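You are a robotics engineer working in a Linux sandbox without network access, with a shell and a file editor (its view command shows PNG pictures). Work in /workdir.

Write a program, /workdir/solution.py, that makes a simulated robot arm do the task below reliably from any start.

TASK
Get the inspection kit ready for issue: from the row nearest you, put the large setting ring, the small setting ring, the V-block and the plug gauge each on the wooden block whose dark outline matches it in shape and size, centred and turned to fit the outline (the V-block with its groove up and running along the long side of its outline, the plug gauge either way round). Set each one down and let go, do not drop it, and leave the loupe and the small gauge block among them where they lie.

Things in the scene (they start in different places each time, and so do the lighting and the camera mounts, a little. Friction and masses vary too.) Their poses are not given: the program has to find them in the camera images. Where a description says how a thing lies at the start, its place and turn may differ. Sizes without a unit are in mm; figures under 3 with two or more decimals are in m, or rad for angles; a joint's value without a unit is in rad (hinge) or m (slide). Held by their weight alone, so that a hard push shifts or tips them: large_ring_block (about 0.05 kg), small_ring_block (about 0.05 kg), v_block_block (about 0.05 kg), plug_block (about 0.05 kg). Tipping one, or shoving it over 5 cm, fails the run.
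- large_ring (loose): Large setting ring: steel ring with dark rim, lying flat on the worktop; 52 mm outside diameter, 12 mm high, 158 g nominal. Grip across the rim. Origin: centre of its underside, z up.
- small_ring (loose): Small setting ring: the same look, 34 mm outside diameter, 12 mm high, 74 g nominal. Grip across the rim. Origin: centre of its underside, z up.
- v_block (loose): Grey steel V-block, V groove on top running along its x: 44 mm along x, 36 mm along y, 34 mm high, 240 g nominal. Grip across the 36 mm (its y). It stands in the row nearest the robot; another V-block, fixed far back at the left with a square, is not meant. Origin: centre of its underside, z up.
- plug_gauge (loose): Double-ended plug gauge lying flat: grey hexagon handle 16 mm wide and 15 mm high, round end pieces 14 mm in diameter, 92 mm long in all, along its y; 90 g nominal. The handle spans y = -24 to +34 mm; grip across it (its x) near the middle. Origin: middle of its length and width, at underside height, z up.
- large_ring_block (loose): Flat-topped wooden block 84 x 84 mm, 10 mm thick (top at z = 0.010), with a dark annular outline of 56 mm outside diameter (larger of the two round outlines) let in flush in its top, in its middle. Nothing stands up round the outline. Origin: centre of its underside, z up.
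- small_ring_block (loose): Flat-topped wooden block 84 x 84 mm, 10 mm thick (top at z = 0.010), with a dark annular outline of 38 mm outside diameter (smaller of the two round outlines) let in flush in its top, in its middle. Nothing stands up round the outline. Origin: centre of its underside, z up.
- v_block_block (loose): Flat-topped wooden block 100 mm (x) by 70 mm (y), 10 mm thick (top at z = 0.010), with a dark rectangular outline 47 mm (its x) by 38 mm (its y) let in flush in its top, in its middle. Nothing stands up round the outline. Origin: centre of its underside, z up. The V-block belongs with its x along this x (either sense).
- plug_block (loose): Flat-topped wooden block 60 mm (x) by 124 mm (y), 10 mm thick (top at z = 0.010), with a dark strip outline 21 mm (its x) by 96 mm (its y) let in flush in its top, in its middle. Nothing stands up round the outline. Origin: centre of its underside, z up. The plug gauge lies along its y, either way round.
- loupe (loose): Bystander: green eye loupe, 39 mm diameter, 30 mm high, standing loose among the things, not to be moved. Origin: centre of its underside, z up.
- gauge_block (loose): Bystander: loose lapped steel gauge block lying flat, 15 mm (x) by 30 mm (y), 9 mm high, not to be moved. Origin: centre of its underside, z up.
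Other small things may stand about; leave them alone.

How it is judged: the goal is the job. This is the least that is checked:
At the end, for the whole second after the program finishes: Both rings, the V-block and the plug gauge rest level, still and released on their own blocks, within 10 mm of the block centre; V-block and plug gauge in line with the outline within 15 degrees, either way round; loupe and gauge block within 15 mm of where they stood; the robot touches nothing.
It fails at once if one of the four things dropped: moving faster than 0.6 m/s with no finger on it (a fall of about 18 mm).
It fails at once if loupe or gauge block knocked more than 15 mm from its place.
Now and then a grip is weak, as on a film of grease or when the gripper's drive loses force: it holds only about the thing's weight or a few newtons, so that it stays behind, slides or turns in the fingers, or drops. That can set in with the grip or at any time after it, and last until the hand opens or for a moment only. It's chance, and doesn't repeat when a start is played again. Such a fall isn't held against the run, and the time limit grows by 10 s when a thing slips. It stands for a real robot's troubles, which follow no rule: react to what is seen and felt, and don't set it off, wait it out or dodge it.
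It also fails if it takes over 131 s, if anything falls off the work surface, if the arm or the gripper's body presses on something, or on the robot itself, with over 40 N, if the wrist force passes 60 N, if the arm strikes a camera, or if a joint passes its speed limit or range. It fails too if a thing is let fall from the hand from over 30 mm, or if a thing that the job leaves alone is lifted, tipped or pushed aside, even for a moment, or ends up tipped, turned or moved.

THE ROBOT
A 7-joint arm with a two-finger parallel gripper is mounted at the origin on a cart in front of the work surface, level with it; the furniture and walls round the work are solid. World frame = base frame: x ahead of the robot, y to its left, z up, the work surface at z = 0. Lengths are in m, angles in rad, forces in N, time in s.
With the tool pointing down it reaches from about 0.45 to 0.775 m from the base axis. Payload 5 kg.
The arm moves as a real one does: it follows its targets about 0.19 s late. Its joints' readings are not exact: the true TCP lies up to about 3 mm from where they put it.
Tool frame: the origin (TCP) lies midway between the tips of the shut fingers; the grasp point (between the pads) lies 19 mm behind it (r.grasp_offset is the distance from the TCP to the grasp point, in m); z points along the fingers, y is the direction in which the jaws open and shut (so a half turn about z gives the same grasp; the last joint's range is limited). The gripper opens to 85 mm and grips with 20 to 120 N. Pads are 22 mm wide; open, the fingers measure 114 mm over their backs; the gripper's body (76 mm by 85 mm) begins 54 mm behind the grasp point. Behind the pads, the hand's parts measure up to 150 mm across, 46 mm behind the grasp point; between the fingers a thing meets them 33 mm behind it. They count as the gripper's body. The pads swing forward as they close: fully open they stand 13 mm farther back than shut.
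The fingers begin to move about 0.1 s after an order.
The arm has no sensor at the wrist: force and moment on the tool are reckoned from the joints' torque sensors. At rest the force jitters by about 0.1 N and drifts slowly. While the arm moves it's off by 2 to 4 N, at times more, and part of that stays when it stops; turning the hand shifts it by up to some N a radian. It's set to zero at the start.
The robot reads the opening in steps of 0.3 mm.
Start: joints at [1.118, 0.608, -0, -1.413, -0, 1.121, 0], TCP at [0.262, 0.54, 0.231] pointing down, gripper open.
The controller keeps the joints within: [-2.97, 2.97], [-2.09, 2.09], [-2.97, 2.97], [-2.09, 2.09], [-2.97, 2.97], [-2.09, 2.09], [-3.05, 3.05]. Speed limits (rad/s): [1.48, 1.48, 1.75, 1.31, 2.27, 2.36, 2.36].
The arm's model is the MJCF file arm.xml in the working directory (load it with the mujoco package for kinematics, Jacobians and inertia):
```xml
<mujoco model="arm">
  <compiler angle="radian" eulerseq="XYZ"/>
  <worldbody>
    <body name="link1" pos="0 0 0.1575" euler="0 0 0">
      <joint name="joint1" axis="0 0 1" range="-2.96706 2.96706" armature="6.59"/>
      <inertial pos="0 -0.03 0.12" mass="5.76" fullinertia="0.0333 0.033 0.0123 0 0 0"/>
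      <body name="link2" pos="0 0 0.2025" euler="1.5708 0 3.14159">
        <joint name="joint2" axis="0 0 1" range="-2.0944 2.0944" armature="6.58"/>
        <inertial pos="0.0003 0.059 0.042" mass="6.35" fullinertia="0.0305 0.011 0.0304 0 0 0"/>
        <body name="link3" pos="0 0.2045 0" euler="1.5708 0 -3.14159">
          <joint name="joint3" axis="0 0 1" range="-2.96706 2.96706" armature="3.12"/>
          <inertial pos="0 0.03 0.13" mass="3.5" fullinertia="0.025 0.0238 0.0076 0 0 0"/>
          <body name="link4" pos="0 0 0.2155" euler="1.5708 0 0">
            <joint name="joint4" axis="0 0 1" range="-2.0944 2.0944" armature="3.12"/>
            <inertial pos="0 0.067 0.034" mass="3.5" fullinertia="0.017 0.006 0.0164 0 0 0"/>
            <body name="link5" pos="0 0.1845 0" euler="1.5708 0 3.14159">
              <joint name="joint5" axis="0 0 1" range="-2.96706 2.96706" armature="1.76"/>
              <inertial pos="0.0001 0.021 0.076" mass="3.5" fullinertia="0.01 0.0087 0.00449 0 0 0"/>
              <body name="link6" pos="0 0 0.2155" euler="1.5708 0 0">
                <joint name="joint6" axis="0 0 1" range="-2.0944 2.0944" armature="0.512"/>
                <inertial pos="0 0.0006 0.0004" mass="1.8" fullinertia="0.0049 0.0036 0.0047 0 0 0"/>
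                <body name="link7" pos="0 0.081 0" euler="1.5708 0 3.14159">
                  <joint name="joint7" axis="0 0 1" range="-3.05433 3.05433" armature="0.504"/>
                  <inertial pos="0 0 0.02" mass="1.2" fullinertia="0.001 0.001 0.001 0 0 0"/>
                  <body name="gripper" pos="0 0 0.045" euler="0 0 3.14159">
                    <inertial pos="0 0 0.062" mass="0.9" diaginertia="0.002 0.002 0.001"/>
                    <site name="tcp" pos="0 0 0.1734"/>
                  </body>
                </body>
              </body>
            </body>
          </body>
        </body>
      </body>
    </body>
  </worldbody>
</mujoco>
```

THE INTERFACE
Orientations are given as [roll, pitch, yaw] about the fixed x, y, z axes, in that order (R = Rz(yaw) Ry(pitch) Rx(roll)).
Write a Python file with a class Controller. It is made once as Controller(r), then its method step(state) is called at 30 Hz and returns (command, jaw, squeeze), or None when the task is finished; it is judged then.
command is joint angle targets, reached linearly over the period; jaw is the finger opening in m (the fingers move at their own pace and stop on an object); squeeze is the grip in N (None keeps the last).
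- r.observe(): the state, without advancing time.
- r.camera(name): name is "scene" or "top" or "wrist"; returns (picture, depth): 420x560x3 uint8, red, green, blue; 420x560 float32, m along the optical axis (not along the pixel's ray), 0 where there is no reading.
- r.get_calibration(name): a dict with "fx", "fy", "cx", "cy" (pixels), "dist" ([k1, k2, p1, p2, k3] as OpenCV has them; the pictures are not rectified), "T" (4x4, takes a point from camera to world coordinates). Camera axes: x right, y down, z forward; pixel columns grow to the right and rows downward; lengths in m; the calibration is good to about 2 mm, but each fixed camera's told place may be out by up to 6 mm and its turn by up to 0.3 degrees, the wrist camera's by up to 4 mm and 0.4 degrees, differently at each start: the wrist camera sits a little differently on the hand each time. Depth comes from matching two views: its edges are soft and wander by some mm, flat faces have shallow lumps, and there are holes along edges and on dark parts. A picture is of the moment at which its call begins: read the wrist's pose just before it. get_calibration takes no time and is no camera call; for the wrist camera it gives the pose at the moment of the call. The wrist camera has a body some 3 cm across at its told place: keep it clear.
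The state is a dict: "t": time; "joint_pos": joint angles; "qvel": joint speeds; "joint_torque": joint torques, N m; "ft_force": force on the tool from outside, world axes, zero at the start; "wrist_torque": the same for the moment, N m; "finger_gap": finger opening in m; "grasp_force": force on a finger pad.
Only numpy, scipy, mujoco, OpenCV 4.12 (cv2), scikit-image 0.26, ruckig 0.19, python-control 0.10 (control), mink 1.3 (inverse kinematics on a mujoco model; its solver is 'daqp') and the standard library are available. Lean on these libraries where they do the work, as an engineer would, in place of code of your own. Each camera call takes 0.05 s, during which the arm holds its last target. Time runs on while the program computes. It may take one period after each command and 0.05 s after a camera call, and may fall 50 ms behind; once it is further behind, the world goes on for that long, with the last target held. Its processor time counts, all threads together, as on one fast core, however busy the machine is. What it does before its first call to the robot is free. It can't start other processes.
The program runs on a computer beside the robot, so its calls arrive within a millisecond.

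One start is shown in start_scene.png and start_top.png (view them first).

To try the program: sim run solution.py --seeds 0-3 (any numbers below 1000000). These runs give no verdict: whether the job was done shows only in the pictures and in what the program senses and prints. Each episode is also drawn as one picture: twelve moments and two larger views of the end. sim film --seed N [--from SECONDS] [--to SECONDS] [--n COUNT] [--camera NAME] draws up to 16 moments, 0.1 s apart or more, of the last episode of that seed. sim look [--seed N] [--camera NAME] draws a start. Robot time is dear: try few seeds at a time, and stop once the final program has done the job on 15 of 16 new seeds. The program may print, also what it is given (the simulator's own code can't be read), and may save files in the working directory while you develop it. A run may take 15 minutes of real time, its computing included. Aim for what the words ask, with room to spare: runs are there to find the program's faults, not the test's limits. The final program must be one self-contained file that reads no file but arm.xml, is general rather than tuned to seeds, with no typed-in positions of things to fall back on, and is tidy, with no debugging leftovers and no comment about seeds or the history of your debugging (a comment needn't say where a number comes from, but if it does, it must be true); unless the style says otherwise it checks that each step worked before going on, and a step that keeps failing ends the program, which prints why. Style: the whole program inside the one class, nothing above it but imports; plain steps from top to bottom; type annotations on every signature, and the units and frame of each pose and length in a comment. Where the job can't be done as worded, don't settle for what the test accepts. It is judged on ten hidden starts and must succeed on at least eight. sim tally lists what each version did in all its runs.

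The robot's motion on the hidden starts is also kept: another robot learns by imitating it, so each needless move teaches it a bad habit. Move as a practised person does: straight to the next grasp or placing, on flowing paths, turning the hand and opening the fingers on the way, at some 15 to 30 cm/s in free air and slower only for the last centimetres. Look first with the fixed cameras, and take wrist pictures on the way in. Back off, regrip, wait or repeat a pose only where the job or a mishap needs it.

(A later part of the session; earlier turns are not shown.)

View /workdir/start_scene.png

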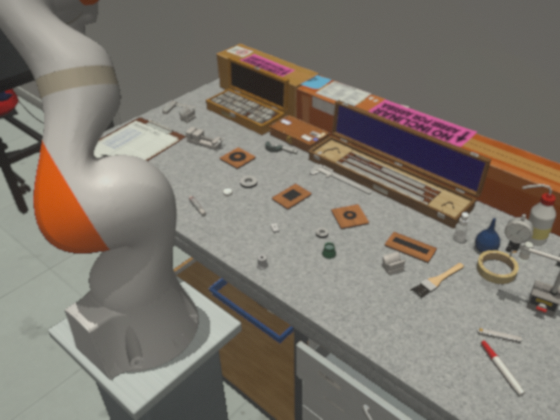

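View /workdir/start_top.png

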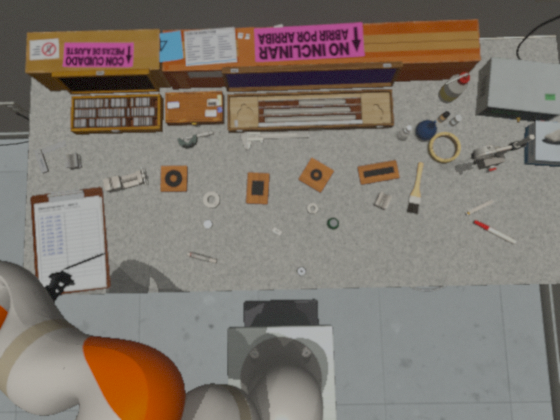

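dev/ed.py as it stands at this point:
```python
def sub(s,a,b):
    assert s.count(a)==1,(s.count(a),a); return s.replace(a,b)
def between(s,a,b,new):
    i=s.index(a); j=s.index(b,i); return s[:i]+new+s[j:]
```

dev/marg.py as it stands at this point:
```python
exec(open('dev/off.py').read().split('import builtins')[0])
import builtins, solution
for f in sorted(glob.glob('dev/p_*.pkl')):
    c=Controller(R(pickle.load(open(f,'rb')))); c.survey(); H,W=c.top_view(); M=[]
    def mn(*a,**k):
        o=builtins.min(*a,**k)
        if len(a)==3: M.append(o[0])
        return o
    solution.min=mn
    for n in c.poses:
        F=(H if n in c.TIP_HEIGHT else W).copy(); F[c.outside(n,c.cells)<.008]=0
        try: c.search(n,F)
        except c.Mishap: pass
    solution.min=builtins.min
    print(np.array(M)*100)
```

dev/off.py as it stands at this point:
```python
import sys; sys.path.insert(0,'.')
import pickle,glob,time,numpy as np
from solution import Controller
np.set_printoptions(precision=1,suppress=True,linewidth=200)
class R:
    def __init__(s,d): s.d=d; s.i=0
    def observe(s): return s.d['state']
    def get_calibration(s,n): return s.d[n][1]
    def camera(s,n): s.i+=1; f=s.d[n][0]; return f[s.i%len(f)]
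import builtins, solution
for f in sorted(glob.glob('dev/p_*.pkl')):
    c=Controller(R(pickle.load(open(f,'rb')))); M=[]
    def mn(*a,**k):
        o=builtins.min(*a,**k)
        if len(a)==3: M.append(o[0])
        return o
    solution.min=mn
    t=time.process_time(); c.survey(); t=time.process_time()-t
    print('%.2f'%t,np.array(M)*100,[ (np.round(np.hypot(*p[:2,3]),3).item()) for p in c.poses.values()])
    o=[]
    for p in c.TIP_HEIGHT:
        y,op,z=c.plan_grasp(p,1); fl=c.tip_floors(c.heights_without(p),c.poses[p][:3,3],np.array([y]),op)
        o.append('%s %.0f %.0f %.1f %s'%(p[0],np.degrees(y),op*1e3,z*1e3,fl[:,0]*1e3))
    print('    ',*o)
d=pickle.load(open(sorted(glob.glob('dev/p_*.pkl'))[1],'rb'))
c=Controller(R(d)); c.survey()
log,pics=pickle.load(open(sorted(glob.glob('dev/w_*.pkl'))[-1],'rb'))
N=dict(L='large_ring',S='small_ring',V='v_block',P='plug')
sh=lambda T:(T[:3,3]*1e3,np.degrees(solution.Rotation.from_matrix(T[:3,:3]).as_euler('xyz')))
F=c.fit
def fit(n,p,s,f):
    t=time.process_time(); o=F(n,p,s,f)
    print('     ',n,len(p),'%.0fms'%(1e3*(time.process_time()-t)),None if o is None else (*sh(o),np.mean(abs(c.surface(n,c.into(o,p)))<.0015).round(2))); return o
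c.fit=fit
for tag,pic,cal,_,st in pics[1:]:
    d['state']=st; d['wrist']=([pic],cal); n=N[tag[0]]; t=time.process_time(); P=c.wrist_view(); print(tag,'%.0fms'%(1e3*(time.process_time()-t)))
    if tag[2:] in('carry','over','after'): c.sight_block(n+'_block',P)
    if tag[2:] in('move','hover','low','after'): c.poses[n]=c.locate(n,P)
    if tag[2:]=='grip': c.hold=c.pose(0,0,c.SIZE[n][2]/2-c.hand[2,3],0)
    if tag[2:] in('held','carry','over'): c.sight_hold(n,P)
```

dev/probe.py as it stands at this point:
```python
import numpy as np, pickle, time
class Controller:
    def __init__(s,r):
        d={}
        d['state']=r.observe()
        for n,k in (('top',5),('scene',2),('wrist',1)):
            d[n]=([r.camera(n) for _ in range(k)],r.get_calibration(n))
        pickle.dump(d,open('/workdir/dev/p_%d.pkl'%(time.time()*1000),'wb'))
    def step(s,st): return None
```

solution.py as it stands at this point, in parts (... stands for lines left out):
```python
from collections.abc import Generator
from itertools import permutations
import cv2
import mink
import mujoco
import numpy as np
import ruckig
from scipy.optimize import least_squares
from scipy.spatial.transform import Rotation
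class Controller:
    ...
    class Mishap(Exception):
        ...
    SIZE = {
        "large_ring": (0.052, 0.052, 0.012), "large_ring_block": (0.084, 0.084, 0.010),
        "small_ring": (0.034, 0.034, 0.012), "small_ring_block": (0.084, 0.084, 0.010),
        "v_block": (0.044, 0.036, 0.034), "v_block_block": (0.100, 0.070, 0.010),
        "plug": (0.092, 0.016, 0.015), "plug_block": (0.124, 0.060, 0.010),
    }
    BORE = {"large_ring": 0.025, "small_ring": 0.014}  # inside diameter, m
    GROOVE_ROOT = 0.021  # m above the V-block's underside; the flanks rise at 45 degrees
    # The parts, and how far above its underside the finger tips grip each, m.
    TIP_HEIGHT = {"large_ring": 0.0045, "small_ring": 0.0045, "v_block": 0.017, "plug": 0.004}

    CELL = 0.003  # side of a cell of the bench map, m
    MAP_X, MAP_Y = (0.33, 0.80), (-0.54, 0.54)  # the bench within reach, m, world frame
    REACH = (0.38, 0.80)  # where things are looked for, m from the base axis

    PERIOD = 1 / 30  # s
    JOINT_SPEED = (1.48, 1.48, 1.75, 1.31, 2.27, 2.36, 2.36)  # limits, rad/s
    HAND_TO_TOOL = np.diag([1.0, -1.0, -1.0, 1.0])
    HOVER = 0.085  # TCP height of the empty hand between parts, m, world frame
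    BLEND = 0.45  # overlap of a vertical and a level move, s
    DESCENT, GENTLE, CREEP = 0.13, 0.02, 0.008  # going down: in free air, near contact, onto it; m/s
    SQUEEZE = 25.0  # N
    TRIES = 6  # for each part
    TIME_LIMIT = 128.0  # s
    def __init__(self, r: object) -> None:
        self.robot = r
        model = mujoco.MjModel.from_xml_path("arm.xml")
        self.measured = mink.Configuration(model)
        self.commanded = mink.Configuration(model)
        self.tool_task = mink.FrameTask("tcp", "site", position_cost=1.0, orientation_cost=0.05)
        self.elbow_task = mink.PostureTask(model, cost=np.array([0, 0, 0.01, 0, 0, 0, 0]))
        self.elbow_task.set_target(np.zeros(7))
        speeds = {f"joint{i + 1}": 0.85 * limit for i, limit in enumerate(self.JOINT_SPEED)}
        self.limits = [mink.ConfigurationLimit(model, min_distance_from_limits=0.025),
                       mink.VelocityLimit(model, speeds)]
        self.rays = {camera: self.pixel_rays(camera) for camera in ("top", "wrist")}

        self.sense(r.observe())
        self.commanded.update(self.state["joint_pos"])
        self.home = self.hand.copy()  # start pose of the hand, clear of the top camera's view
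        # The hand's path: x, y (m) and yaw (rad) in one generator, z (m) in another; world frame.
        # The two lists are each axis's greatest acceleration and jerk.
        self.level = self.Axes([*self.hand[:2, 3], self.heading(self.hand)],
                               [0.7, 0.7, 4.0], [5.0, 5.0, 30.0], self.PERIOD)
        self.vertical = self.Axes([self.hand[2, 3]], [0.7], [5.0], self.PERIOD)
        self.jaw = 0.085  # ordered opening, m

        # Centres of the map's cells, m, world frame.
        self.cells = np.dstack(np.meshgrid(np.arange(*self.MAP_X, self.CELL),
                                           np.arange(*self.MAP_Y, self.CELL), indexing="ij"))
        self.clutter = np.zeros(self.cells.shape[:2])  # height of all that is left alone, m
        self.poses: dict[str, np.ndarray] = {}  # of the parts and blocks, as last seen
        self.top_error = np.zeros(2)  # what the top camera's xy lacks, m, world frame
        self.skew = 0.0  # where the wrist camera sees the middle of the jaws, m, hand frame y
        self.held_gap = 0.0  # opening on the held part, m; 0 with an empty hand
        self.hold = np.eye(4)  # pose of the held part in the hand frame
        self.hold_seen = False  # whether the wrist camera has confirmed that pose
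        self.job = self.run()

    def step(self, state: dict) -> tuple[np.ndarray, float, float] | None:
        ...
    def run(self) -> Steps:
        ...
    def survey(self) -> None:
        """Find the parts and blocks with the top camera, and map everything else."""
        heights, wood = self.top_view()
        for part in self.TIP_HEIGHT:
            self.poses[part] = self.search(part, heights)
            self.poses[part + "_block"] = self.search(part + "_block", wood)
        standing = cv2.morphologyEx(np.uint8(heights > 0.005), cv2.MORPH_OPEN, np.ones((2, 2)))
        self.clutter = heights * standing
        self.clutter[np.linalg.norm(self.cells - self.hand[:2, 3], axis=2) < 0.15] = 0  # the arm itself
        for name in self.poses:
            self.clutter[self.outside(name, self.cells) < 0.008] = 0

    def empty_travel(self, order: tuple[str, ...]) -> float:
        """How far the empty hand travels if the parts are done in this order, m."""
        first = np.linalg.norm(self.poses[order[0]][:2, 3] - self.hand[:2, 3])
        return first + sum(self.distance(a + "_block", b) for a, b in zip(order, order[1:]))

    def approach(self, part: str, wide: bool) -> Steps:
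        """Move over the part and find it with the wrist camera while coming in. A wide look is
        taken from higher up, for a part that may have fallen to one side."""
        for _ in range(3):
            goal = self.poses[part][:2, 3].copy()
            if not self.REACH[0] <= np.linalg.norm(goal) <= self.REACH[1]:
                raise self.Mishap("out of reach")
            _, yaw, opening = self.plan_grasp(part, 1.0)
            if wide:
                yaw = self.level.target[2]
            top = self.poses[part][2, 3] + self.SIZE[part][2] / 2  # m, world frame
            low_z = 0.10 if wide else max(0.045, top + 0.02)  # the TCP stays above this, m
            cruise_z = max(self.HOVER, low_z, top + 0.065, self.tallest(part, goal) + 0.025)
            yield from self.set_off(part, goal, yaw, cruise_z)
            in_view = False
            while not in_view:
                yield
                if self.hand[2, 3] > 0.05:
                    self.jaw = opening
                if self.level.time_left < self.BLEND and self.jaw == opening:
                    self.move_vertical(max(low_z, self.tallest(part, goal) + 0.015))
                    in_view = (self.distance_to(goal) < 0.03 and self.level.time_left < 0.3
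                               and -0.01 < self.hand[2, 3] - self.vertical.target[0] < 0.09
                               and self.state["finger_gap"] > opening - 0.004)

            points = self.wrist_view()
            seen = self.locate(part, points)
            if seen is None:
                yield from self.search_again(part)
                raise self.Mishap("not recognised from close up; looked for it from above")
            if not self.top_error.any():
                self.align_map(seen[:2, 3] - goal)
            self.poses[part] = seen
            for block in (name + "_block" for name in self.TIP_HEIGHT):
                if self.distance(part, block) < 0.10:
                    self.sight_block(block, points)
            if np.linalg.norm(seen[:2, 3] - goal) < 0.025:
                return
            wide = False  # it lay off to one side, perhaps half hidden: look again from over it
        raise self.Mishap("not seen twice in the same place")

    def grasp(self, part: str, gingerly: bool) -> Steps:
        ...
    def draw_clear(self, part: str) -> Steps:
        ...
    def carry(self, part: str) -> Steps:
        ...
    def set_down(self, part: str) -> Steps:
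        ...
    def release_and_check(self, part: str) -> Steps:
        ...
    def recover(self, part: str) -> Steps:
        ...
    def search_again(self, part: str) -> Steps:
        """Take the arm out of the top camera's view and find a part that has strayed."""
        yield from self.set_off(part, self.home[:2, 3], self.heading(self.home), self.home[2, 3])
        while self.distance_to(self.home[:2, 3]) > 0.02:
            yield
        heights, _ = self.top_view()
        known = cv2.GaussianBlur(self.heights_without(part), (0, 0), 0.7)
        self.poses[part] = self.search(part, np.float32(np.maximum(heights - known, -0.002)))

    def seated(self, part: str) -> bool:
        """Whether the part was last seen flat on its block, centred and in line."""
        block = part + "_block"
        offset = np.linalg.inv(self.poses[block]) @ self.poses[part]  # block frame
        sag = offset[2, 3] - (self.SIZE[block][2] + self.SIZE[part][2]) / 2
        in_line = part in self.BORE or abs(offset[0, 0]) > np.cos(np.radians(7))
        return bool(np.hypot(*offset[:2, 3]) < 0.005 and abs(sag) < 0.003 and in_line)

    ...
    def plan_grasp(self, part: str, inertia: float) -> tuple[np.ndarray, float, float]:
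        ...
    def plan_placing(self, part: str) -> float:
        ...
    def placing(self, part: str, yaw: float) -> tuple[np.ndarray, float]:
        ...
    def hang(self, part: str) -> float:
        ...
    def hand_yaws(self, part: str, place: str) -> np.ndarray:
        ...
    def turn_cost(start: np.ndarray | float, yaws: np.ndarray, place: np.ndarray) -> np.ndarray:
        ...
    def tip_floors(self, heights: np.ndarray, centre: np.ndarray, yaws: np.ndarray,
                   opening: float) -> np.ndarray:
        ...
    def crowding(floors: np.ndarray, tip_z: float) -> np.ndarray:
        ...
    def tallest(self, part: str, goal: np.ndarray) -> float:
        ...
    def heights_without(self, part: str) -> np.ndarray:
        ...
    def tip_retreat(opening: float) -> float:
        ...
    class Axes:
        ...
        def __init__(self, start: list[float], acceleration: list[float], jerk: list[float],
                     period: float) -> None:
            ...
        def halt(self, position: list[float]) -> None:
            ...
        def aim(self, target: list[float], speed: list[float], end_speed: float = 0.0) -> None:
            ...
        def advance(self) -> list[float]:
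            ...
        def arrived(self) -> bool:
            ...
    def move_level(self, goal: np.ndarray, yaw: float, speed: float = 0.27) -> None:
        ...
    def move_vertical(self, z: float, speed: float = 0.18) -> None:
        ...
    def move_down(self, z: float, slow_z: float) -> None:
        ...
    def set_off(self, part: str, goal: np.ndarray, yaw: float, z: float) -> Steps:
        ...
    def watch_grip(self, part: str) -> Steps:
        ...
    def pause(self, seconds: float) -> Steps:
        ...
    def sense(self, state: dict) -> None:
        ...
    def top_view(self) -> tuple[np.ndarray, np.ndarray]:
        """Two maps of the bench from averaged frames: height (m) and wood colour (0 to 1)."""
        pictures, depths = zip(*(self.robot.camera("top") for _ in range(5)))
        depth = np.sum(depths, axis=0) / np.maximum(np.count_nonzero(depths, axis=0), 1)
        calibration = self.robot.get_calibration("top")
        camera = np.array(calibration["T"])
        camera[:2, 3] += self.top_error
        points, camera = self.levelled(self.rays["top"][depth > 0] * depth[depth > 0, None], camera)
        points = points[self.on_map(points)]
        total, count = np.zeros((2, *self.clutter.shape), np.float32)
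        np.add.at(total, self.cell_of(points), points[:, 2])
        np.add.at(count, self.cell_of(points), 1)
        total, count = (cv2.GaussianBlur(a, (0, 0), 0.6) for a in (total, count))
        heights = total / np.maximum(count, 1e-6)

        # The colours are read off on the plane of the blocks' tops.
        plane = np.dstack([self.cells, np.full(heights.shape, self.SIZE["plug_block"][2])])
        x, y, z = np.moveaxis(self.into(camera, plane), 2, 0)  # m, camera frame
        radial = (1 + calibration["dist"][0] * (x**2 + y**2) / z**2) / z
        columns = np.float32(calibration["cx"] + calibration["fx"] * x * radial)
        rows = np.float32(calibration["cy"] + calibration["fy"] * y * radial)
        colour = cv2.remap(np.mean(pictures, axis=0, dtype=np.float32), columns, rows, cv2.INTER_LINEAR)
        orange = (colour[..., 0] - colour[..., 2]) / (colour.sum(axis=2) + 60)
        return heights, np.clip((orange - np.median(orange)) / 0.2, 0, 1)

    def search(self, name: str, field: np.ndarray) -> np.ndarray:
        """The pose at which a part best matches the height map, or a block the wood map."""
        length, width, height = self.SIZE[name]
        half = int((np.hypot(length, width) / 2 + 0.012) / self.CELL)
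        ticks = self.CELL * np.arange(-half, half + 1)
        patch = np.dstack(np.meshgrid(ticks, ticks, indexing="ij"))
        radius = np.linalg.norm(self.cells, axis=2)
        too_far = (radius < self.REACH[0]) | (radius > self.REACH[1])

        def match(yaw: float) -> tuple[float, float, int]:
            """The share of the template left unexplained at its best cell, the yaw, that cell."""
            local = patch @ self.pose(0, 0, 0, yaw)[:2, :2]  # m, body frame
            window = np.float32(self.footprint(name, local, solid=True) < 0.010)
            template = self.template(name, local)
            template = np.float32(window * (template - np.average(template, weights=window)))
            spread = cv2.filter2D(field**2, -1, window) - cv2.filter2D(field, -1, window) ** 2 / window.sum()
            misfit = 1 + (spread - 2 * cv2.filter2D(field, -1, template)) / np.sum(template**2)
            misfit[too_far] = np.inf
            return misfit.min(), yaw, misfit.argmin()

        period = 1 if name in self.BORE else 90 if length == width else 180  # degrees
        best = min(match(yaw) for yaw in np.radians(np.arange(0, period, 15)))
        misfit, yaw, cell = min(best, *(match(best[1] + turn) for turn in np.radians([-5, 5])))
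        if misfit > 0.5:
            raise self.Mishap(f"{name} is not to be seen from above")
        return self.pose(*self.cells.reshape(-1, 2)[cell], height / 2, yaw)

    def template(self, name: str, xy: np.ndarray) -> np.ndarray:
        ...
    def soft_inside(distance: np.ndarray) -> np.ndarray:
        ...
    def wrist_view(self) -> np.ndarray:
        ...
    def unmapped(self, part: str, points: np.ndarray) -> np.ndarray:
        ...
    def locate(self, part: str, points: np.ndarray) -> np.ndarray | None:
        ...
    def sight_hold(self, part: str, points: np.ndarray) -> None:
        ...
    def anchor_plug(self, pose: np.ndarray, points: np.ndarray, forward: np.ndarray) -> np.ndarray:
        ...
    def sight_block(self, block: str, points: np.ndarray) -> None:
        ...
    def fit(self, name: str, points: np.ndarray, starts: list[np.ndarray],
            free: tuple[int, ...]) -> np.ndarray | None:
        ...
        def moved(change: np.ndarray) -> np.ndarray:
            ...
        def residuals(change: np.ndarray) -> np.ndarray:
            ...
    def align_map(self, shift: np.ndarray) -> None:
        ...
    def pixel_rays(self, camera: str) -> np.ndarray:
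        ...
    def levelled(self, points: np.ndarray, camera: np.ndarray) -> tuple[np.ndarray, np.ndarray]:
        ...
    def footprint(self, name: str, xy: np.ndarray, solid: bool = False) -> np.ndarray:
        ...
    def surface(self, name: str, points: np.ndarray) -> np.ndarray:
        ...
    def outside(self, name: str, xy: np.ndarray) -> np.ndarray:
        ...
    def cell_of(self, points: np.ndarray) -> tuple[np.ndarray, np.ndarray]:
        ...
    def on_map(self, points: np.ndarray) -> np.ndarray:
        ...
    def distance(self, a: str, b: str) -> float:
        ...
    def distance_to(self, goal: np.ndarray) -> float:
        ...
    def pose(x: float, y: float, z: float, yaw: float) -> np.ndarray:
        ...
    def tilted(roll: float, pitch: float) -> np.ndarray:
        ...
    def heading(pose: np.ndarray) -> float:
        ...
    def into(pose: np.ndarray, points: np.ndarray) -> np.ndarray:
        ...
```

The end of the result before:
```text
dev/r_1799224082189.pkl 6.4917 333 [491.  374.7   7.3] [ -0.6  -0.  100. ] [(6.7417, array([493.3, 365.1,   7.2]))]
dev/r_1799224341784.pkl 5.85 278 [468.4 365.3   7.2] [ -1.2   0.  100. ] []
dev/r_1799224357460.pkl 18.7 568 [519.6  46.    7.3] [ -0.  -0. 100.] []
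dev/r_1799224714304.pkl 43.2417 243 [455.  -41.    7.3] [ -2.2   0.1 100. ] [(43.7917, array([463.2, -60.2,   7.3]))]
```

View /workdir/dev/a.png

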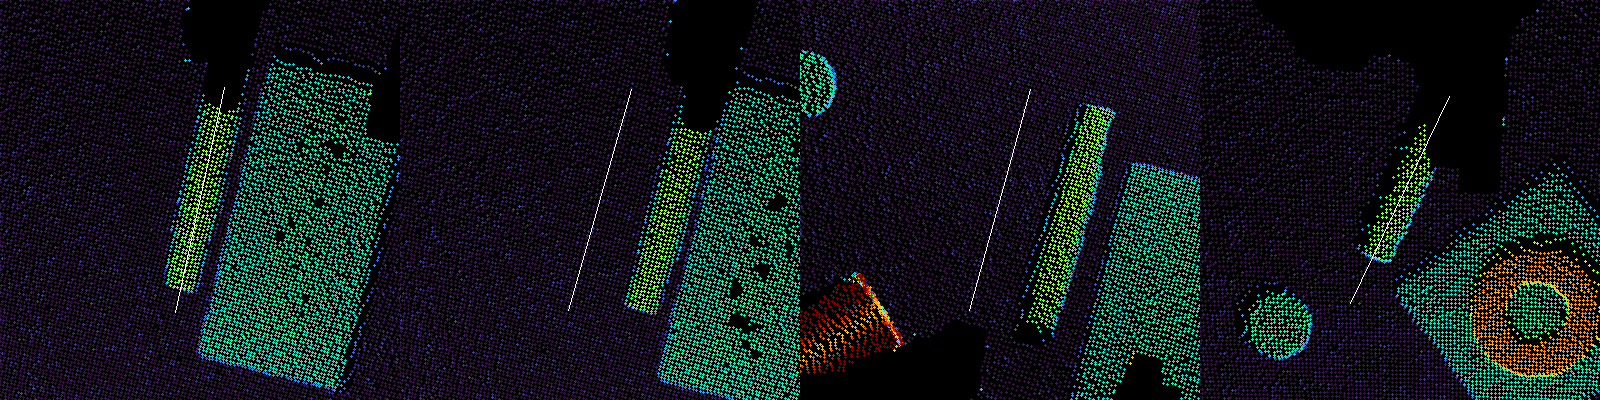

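```bash
cd /workdir; grep -n anchor_plug solution.py; sim run solution.py --seeds 1015 | grep -v drawn; sim run solution.py --seeds 2000-2007 | grep -v drawn
```

```text
664:                return self.anchor_plug(pose, heap, self.hand[:3, 0])
684:        self.hold = self.anchor_plug(hold, local, np.array([1.0, 0, 0])) if part == "plug" else hold
686:    def anchor_plug(self, pose: np.ndarray, points: np.ndarray, forward: np.ndarray) -> np.ndarray:
seed 1015: ran (26.4 s, 0.68 s of it while the program computed)
  peaks (forces smoothed over 0.04 s; joint_speed as a share of its limit): {'wrist_N': 26.61, 'joint_speed': 0.74}
  printed:
    All four parts are on their blocks.
1 run
seed 2000: ran (36.63 s, 0.72 s of it while the program computed)
  peaks (forces smoothed over 0.04 s; joint_speed as a share of its limit): {'wrist_N': 14.72, 'joint_speed': 0.65}
  printed:
    11.4 s, large_ring: slipped in the fingers.
    28.1 s, v_block: slipped in the fingers.
    All four parts are on their blocks.
seed 2001: ran (27.55 s, 0.73 s of it while the program computed)
  peaks (forces smoothed over 0.04 s; joint_speed as a share of its limit): {'wrist_N': 19.94, 'joint_speed': 0.65}
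  printed:
    All four parts are on their blocks.
seed 2002: ran (29.37 s, 0.73 s of it while the program computed)
  peaks (forces smoothed over 0.04 s; joint_speed as a share of its limit): {'wrist_N': 18.06, 'joint_speed': 0.58}
  printed:
    21.4 s, small_ring: slipped in the fingers.
    All four parts are on their blocks.
seed 2003: ran (26.04 s, 0.72 s of it while the program computed)
  peaks (forces smoothed over 0.04 s; joint_speed as a share of its limit): {'wrist_N': 22.2, 'joint_speed': 0.66}
  printed:
    All four parts are on their blocks.
seed 2004: ran (28.84 s, 0.72 s of it while the program computed)
  peaks (forces smoothed over 0.04 s; joint_speed as a share of its limit): {'wrist_N': 18.51, 'joint_speed': 0.64}
  printed:
    All four parts are on their blocks.
seed 2005: ran (36.55 s, 2.03 s of it while the program computed)
  peaks (forces smoothed over 0.04 s; joint_speed as a share of its limit): {'wrist_N': 1.64, 'joint_speed': 0.71}
  printed:
    6.6 s, v_block: not recognised from close up; looked for it from above.
    12.0 s, v_block: not recognised from close up; looked for it from above.
    17.4 s, v_block: not recognised from close up; looked for it from above.
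    22.8 s, v_block: not recognised from close up; looked for it from above.
    28.2 s, v_block: not recognised from close up; looked for it from above.
    33.6 s, v_block: not recognised from close up; looked for it from above.
    Stopped: v_block failed 6 times.
seed 2006: ran (28.32 s, 0.74 s of it while the program computed)
  peaks (forces smoothed over 0.04 s; joint_speed as a share of its limit): {'wrist_N': 17.25, 'joint_speed': 0.64}
  printed:
    All four parts are on their blocks.
seed 2007: ran (36.3 s, 1.92 s of it while the program computed)
  peaks (forces smoothed over 0.04 s; joint_speed as a share of its limit): {'wrist_N': 1.64, 'joint_speed': 0.67}
  printed:
    6.5 s, v_block: not recognised from close up; looked for it from above.
    11.9 s, v_block: not recognised from close up; looked for it from above.
    17.2 s, v_block: not recognised from close up; looked for it from above.
    22.6 s, v_block: not recognised from close up; looked for it from above.
    28.0 s, v_block: not recognised from close up; looked for it from above.
    33.4 s, v_block: not recognised from close up; looked for it from above.
    Stopped: v_block failed 6 times.
8 run
```

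```bash
cd /workdir; sim film --seed 2005 --from 0.5 --to 5 --n 6 --camera wrist; cp $(ls -t pics/part* | head -1) dev/a.png; sim look --seed 2005 --camera top; sim look --seed 2007 --camera top; python -c "
import cv2,numpy as np
cv2.imwrite('dev/b.png',np.vstack([cv2.resize(cv2.imread(f'pics/look_{s}.png')[110:310],None,fx=2.5,fy=2.5,interpolation=2) for s in (2005,2007)]))"
```

View /workdir/dev/a.png

View /workdir/dev/b.png

```text
picture: /workdir/pics/part_33_2005.png
picture: /workdir/pics/look_3.png
picture: /workdir/pics/look_4.png
[ WARN:0@0.009] global loadsave.cpp:275 findDecoder imread_('pics/look_2005.png'): can't open/read file: check file path/integrity
Traceback (most recent call last):
  File "<string>", line 3, in <module>
    cv2.imwrite('dev/b.png',np.vstack([cv2.resize(cv2.imread(f'pics/look_{s}.png')[110:310],None,fx=2.5,fy=2.5,interpolation=2) for s in (2005,2007)]))
                                                  ~~~~~~~~~~~~~~~~~~~~~~~~~~~~~~~~^^^^^^^^^
TypeError: 'NoneType' object is not subscriptable
```

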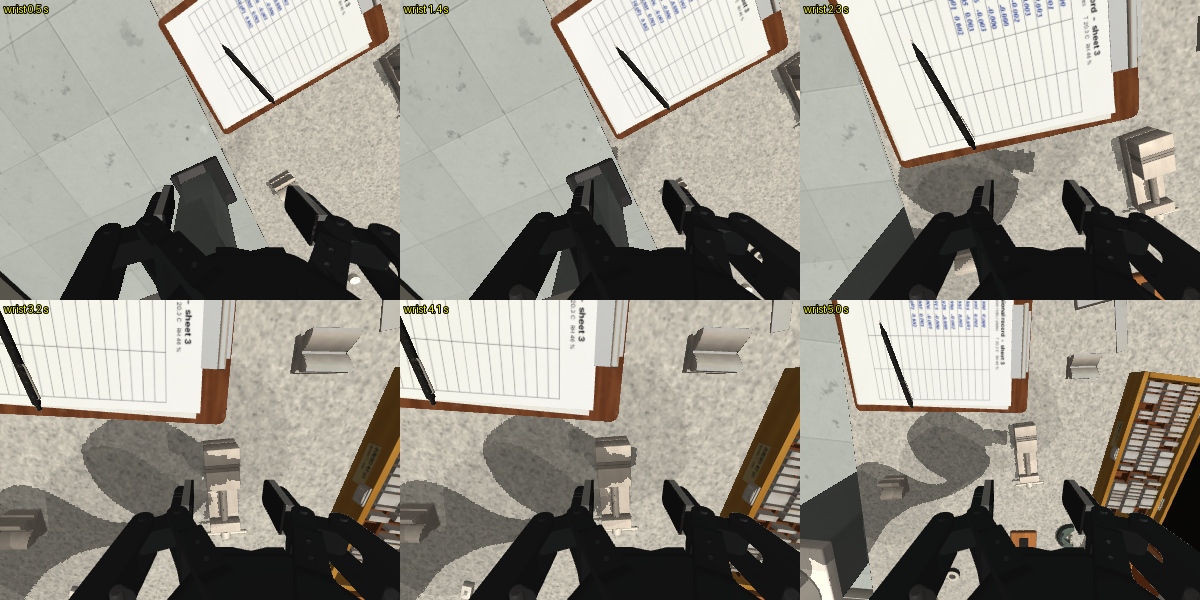

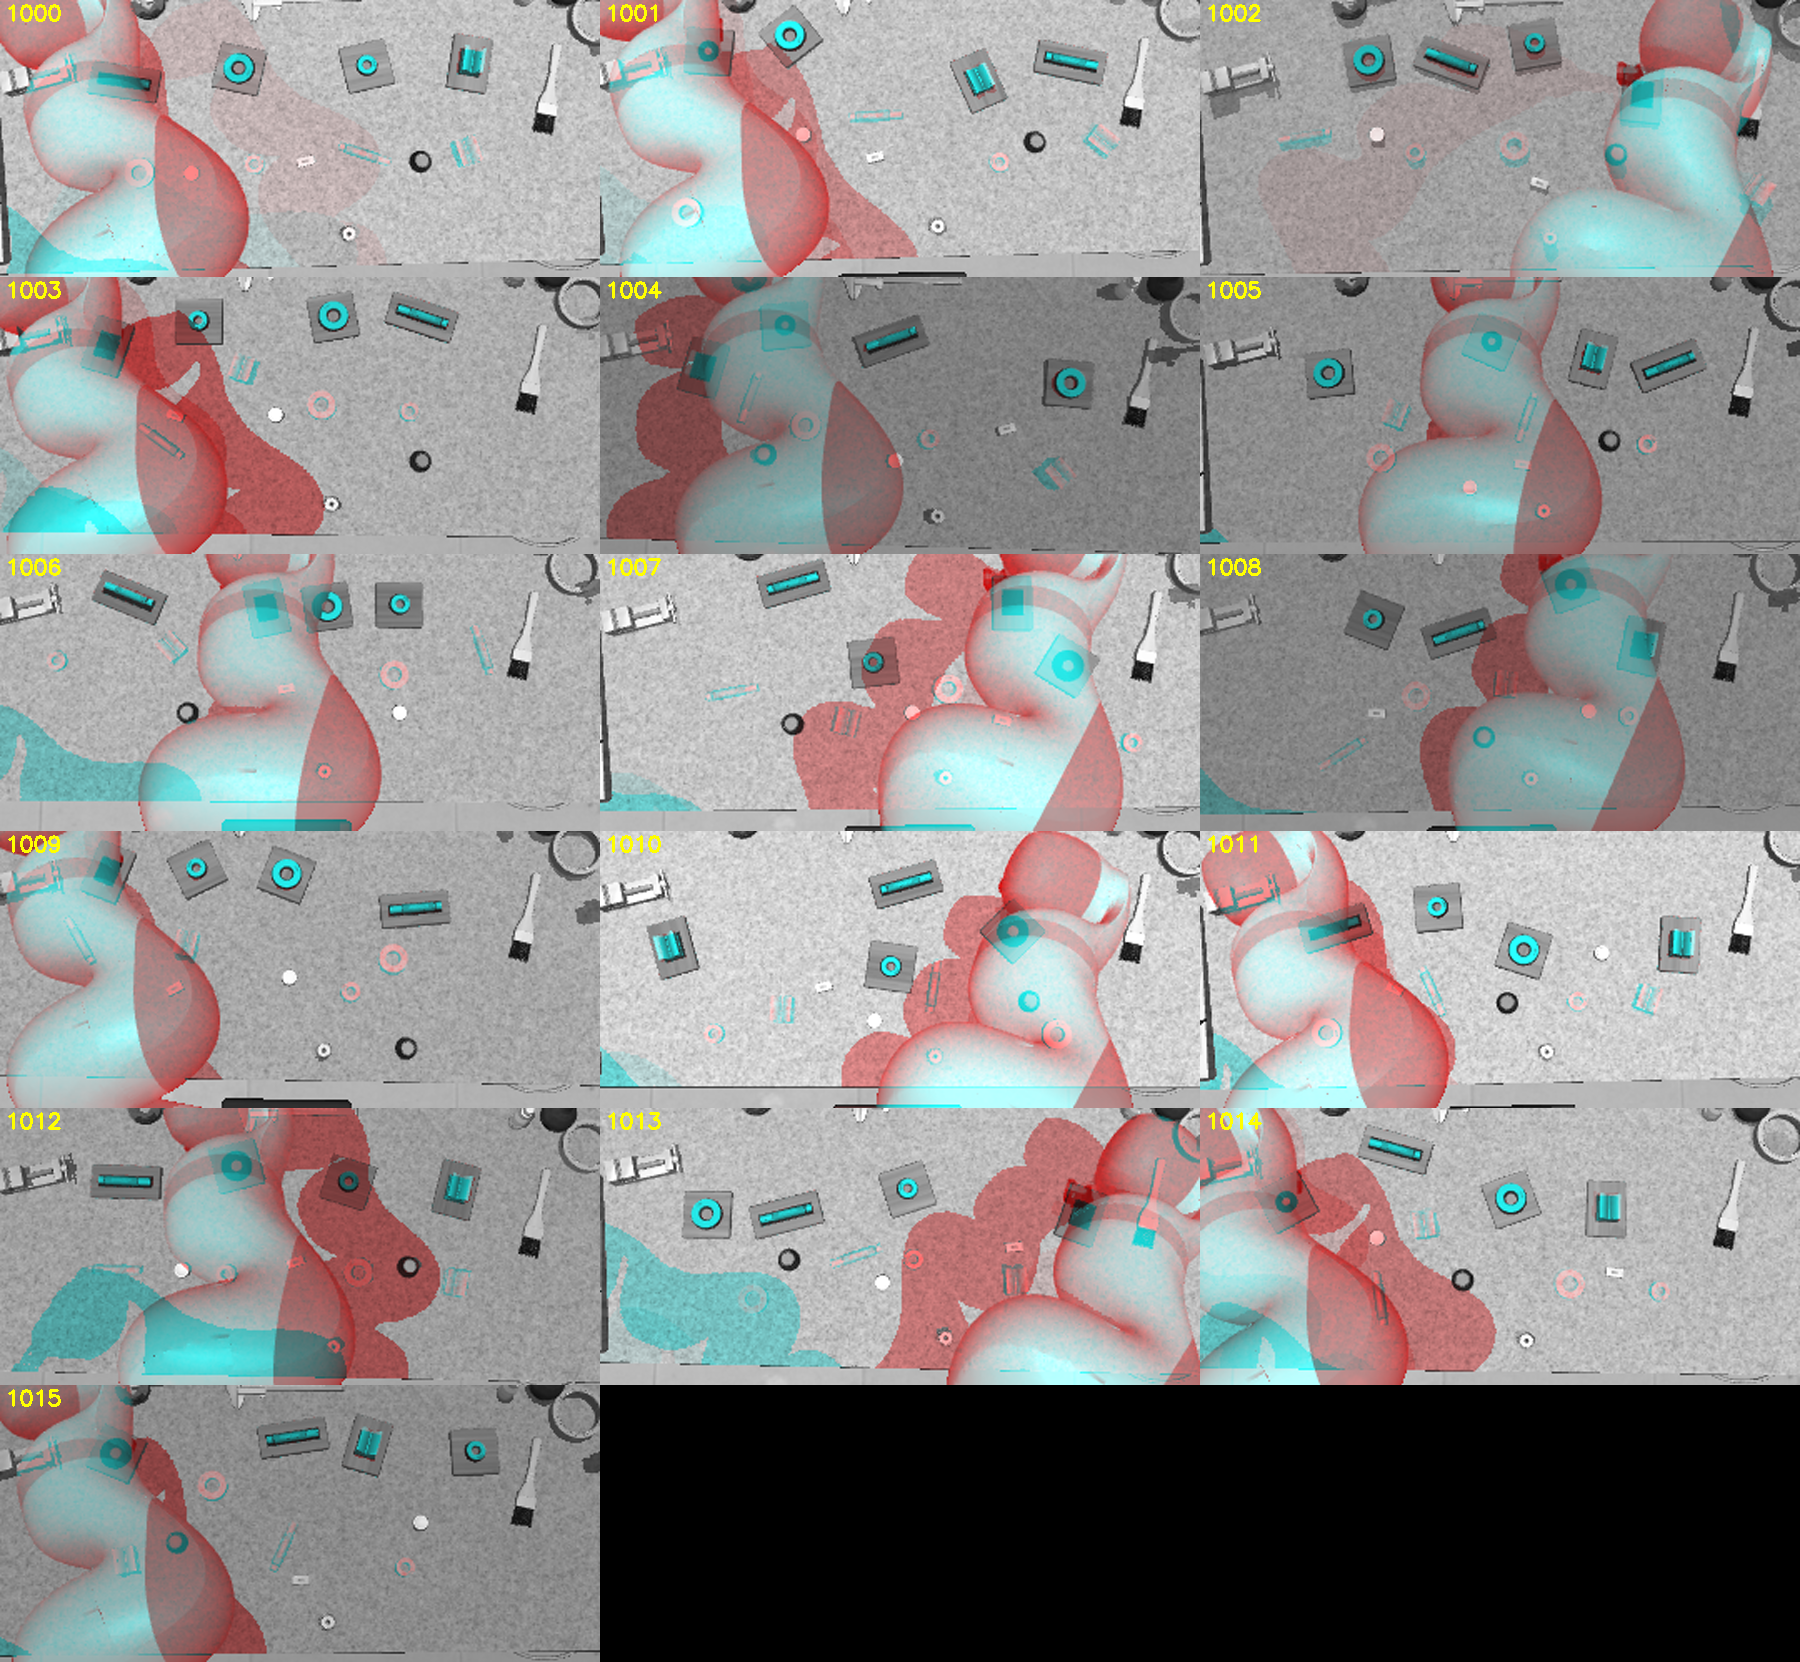

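```bash
cd /workdir; mkdir -p dev/old; mv dev/p_* dev/old/; sim run dev/probe.py --seeds 2005 | tail -1;  sim run dev/probe.py --seeds 2007 | tail -1; cat > dev/s1.py <<'E'
exec(open('dev/off.py').read().split('import builtins')[0])
import cv2
O=[]
for f in sorted(glob.glob('dev/p_*.pkl')):
    c=Controller(R(pickle.load(open(f,'rb')))); c.survey(); H,W=c.top_view(); print({n:(p[:2,3]*1e3) for n,p in c.poses.items()}, H.max())
    O.append(cv2.resize(cv2.applyColorMap(np.clip(H[::-1,::-1]/.05*255,0,255).astype('u1'),cv2.COLORMAP_TURBO),None,fx=4,fy=4,interpolation=0))
cv2.imwrite('dev/a.png',np.vstack(O))
E
python dev/s1.py
```

View /workdir/dev/a.png

```text
1 run
1 run
{'large_ring': array([531., -60.]), 'large_ring_block': array([639.,  39.]), 'small_ring': array([480., 126.]), 'small_ring_block': array([ 654., -210.]), 'v_block': array([606., 510.]), 'v_block_block': array([ 597., -315.]), 'plug': array([ 426., -384.]), 'plug_block': array([645., 219.])} 0.47788876
{'large_ring': array([ 528., -150.]), 'large_ring_block': array([585., -15.]), 'small_ring': array([474., 150.]), 'small_ring_block': array([ 675., -207.]), 'v_block': array([606., 507.]), 'v_block_block': array([630., 288.]), 'plug': array([396., 384.]), 'plug_block': array([642., 135.])} 0.53599143
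```

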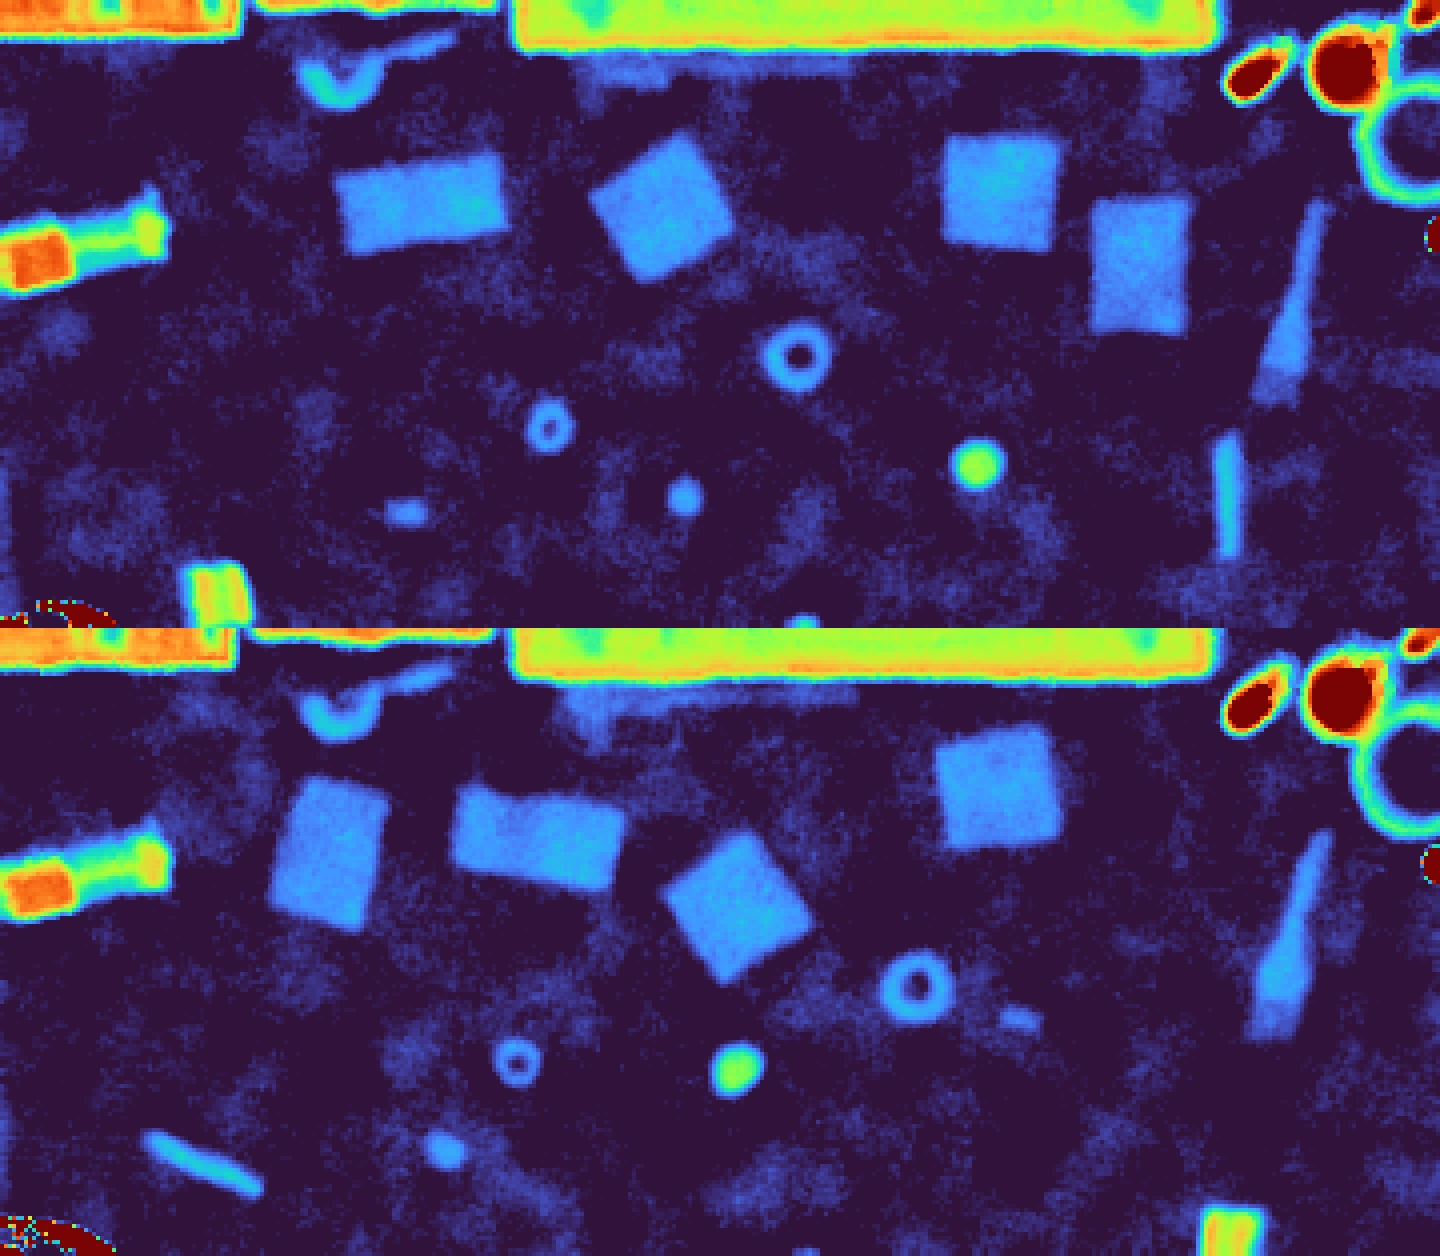

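```bash
cd /workdir; cat > dev/e10.py <<'E'
from ed import *
s=open('solution.py').read()
s=sub(s,"(0.33, 0.80), (-0.54, 0.54)  # the bench within reach, m, world frame","(0.24, 0.80), (-0.56, 0.56)  # the mapped area, from before the bench's edge, m, world")
s=between(s,"        standing = cv2.morphologyEx","    def empty_travel",'''        self.map_clutter(heights)

    def map_clutter(self, heights: np.ndarray) -> None:
        """Keep from a height map (m) all that stands on the bench besides the parts and blocks."""
        standing = cv2.morphologyEx(np.uint8(heights > 0.005), cv2.MORPH_OPEN, np.ones((2, 2)))
        self.clutter = heights * standing
        for name in self.poses:
            self.clutter[self.outside(name, self.cells) < 0.008] = 0

''')
s=sub(s,"""        points = points[self.on_map(points)]
        total""","""        arm = (points[:, 2] > 0.06) & (np.linalg.norm(points[:, :2] - self.hand[:2, 3], axis=1) < 0.3)
        points = points[self.on_map(points) & ~arm & (points[:, 2] > -0.008)]
        total""")
s=sub(s,"""        self.top_error = np.zeros(2)""","""        self.misses: list[tuple[str, np.ndarray]] = []  # part, and xy (m, world) where it was not
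        self.top_error = np.zeros(2)""")
s=sub(s,"""                yield from self.search_again(part)
""","""                self.misses.append((part, goal))
                yield from self.search_again(part)
""")
s=between(s,"        known = cv2.GaussianBlur(self.heights_without","    def seated",'''        self.clutter[:] = 0  # the part may have been mapped as clutter
        known = cv2.GaussianBlur(self.heights_without(part), (0, 0), 0.7)
        try:
            self.poses[part] = self.search(part, np.float32(np.maximum(heights - known, -0.002)))
        finally:
            self.map_clutter(heights)

''')
s=sub(s,"""        too_far = (radius < self.REACH[0]) | (radius > self.REACH[1])
""","""        doubt = np.where((radius < self.REACH[0]) | (radius > self.REACH[1]), np.inf, 0)
        for missed, spot in self.misses:
            if missed == name:
                doubt[np.linalg.norm(self.cells - spot, axis=2) < 0.03] += 0.1
""")
s=sub(s,"            misfit[too_far] = np.inf\n","            misfit += doubt\n")
s=sub(s,"that has strayed.","that is not where expected.")
open('solution.py','w').write(s)
E
python dev/e10.py; sed -i "s/(('top',5),('scene',2),('wrist',1))/(('top',5),('wrist',1))/" dev/probe.py; sim run dev/probe.py --seeds 100-129 | tail -1; cp dev/old/* dev/; cat > dev/s2.py <<'E'
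exec(open('dev/off.py').read().split('import builtins')[0])
import builtins, solution, cv2
A=[];B=[];P=[];O=[];FL=[]
for f in sorted(glob.glob('dev/p_*.pkl')):
    c=Controller(R(pickle.load(open(f,'rb')))); M=[]
    def mn(*a,**k):
        o=builtins.min(*a,**k)
        if len(a)==3: M.append(o[0])
        return o
    solution.min=mn; c.survey(); H,W=c.top_view()
    for n in c.poses:
        F=(H if n in c.TIP_HEIGHT else W).copy(); F[c.outside(n,c.cells)<.008]=0
        try: c.search(n,F)
        except c.Mishap: pass
    solution.min=builtins.min
    A.append(M[:8]);B.append(M[8:]);P.append([[*p[:2,3],np.hypot(*p[:2,3])] for p in c.poses.values()])
    for p in c.TIP_HEIGHT:
        t,y,op=c.plan_grasp(p,1); fl=c.tip_floors(c.heights_without(p),t,np.array([y]),op)[:,0]
        if fl[2]>t[2] or op<c.SIZE[p][1]+.019: print('tight',f[-10:],p,op,t[2]*1e3,fl*1e3)
    if min(p[0] for p in P[-1])<.37 and len(O)<4:
        O.append(cv2.resize(cv2.applyColorMap(np.clip(np.hstack([H[::-1,::-1],c.clutter[::-1,::-1]])/.05*255,0,255).astype('u1'),cv2.COLORMAP_TURBO),None,fx=2,fy=2,interpolation=0))
A,B,P=np.array(A)*100,np.array(B)*100,np.array(P)*1e3
print(len(A),list(c.poses)); print('worst true',A.max(0),'\nbest false',B.min(0),'\nleast margin',(B-A).min(0)); print(P.min(0).T,P.max(0).T,sep='\n')
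cv2.imwrite('dev/a.png',np.vstack(O))
E
OMP_NUM_THREADS=1 python dev/s2.py
```

View /workdir/dev/a.png

```text
30 run
tight 388892.pkl plug 0.028 4.0 [ 0.   0.   0.  13.5]
tight 422452.pkl plug 0.036000000000000004 4.0 [ 0.   0.  24.6 26.4]
44 ['large_ring', 'large_ring_block', 'small_ring', 'small_ring_block', 'v_block', 'v_block_block', 'plug', 'plug_block']
worst true [23.6 31.4 27.2 26.8 16.5 28.  22.  25.2] 
best false [62.6 58.4 49.1 35.  23.6 72.8 34.4 71. ] 
least margin [46.5 35.5 27.   9.8  9.7 50.3 21.  49.2]
[[ 342.   507.   318.   531.   342.   507.   309.   477. ]
 [-350.  -305.  -383.  -338.  -407.  -347.  -392.  -326. ]
 [ 422.7  563.7  423.   547.1  422.2  534.   419.3  523.3]]
[[558.  651.  546.  675.  552.  663.  552.  666. ]
 [439.  304.  379.  328.  373.  313.  388.  385. ]
 [664.5 702.6 664.6 717.3 619.1 702.6 595.6 711.5]]
```

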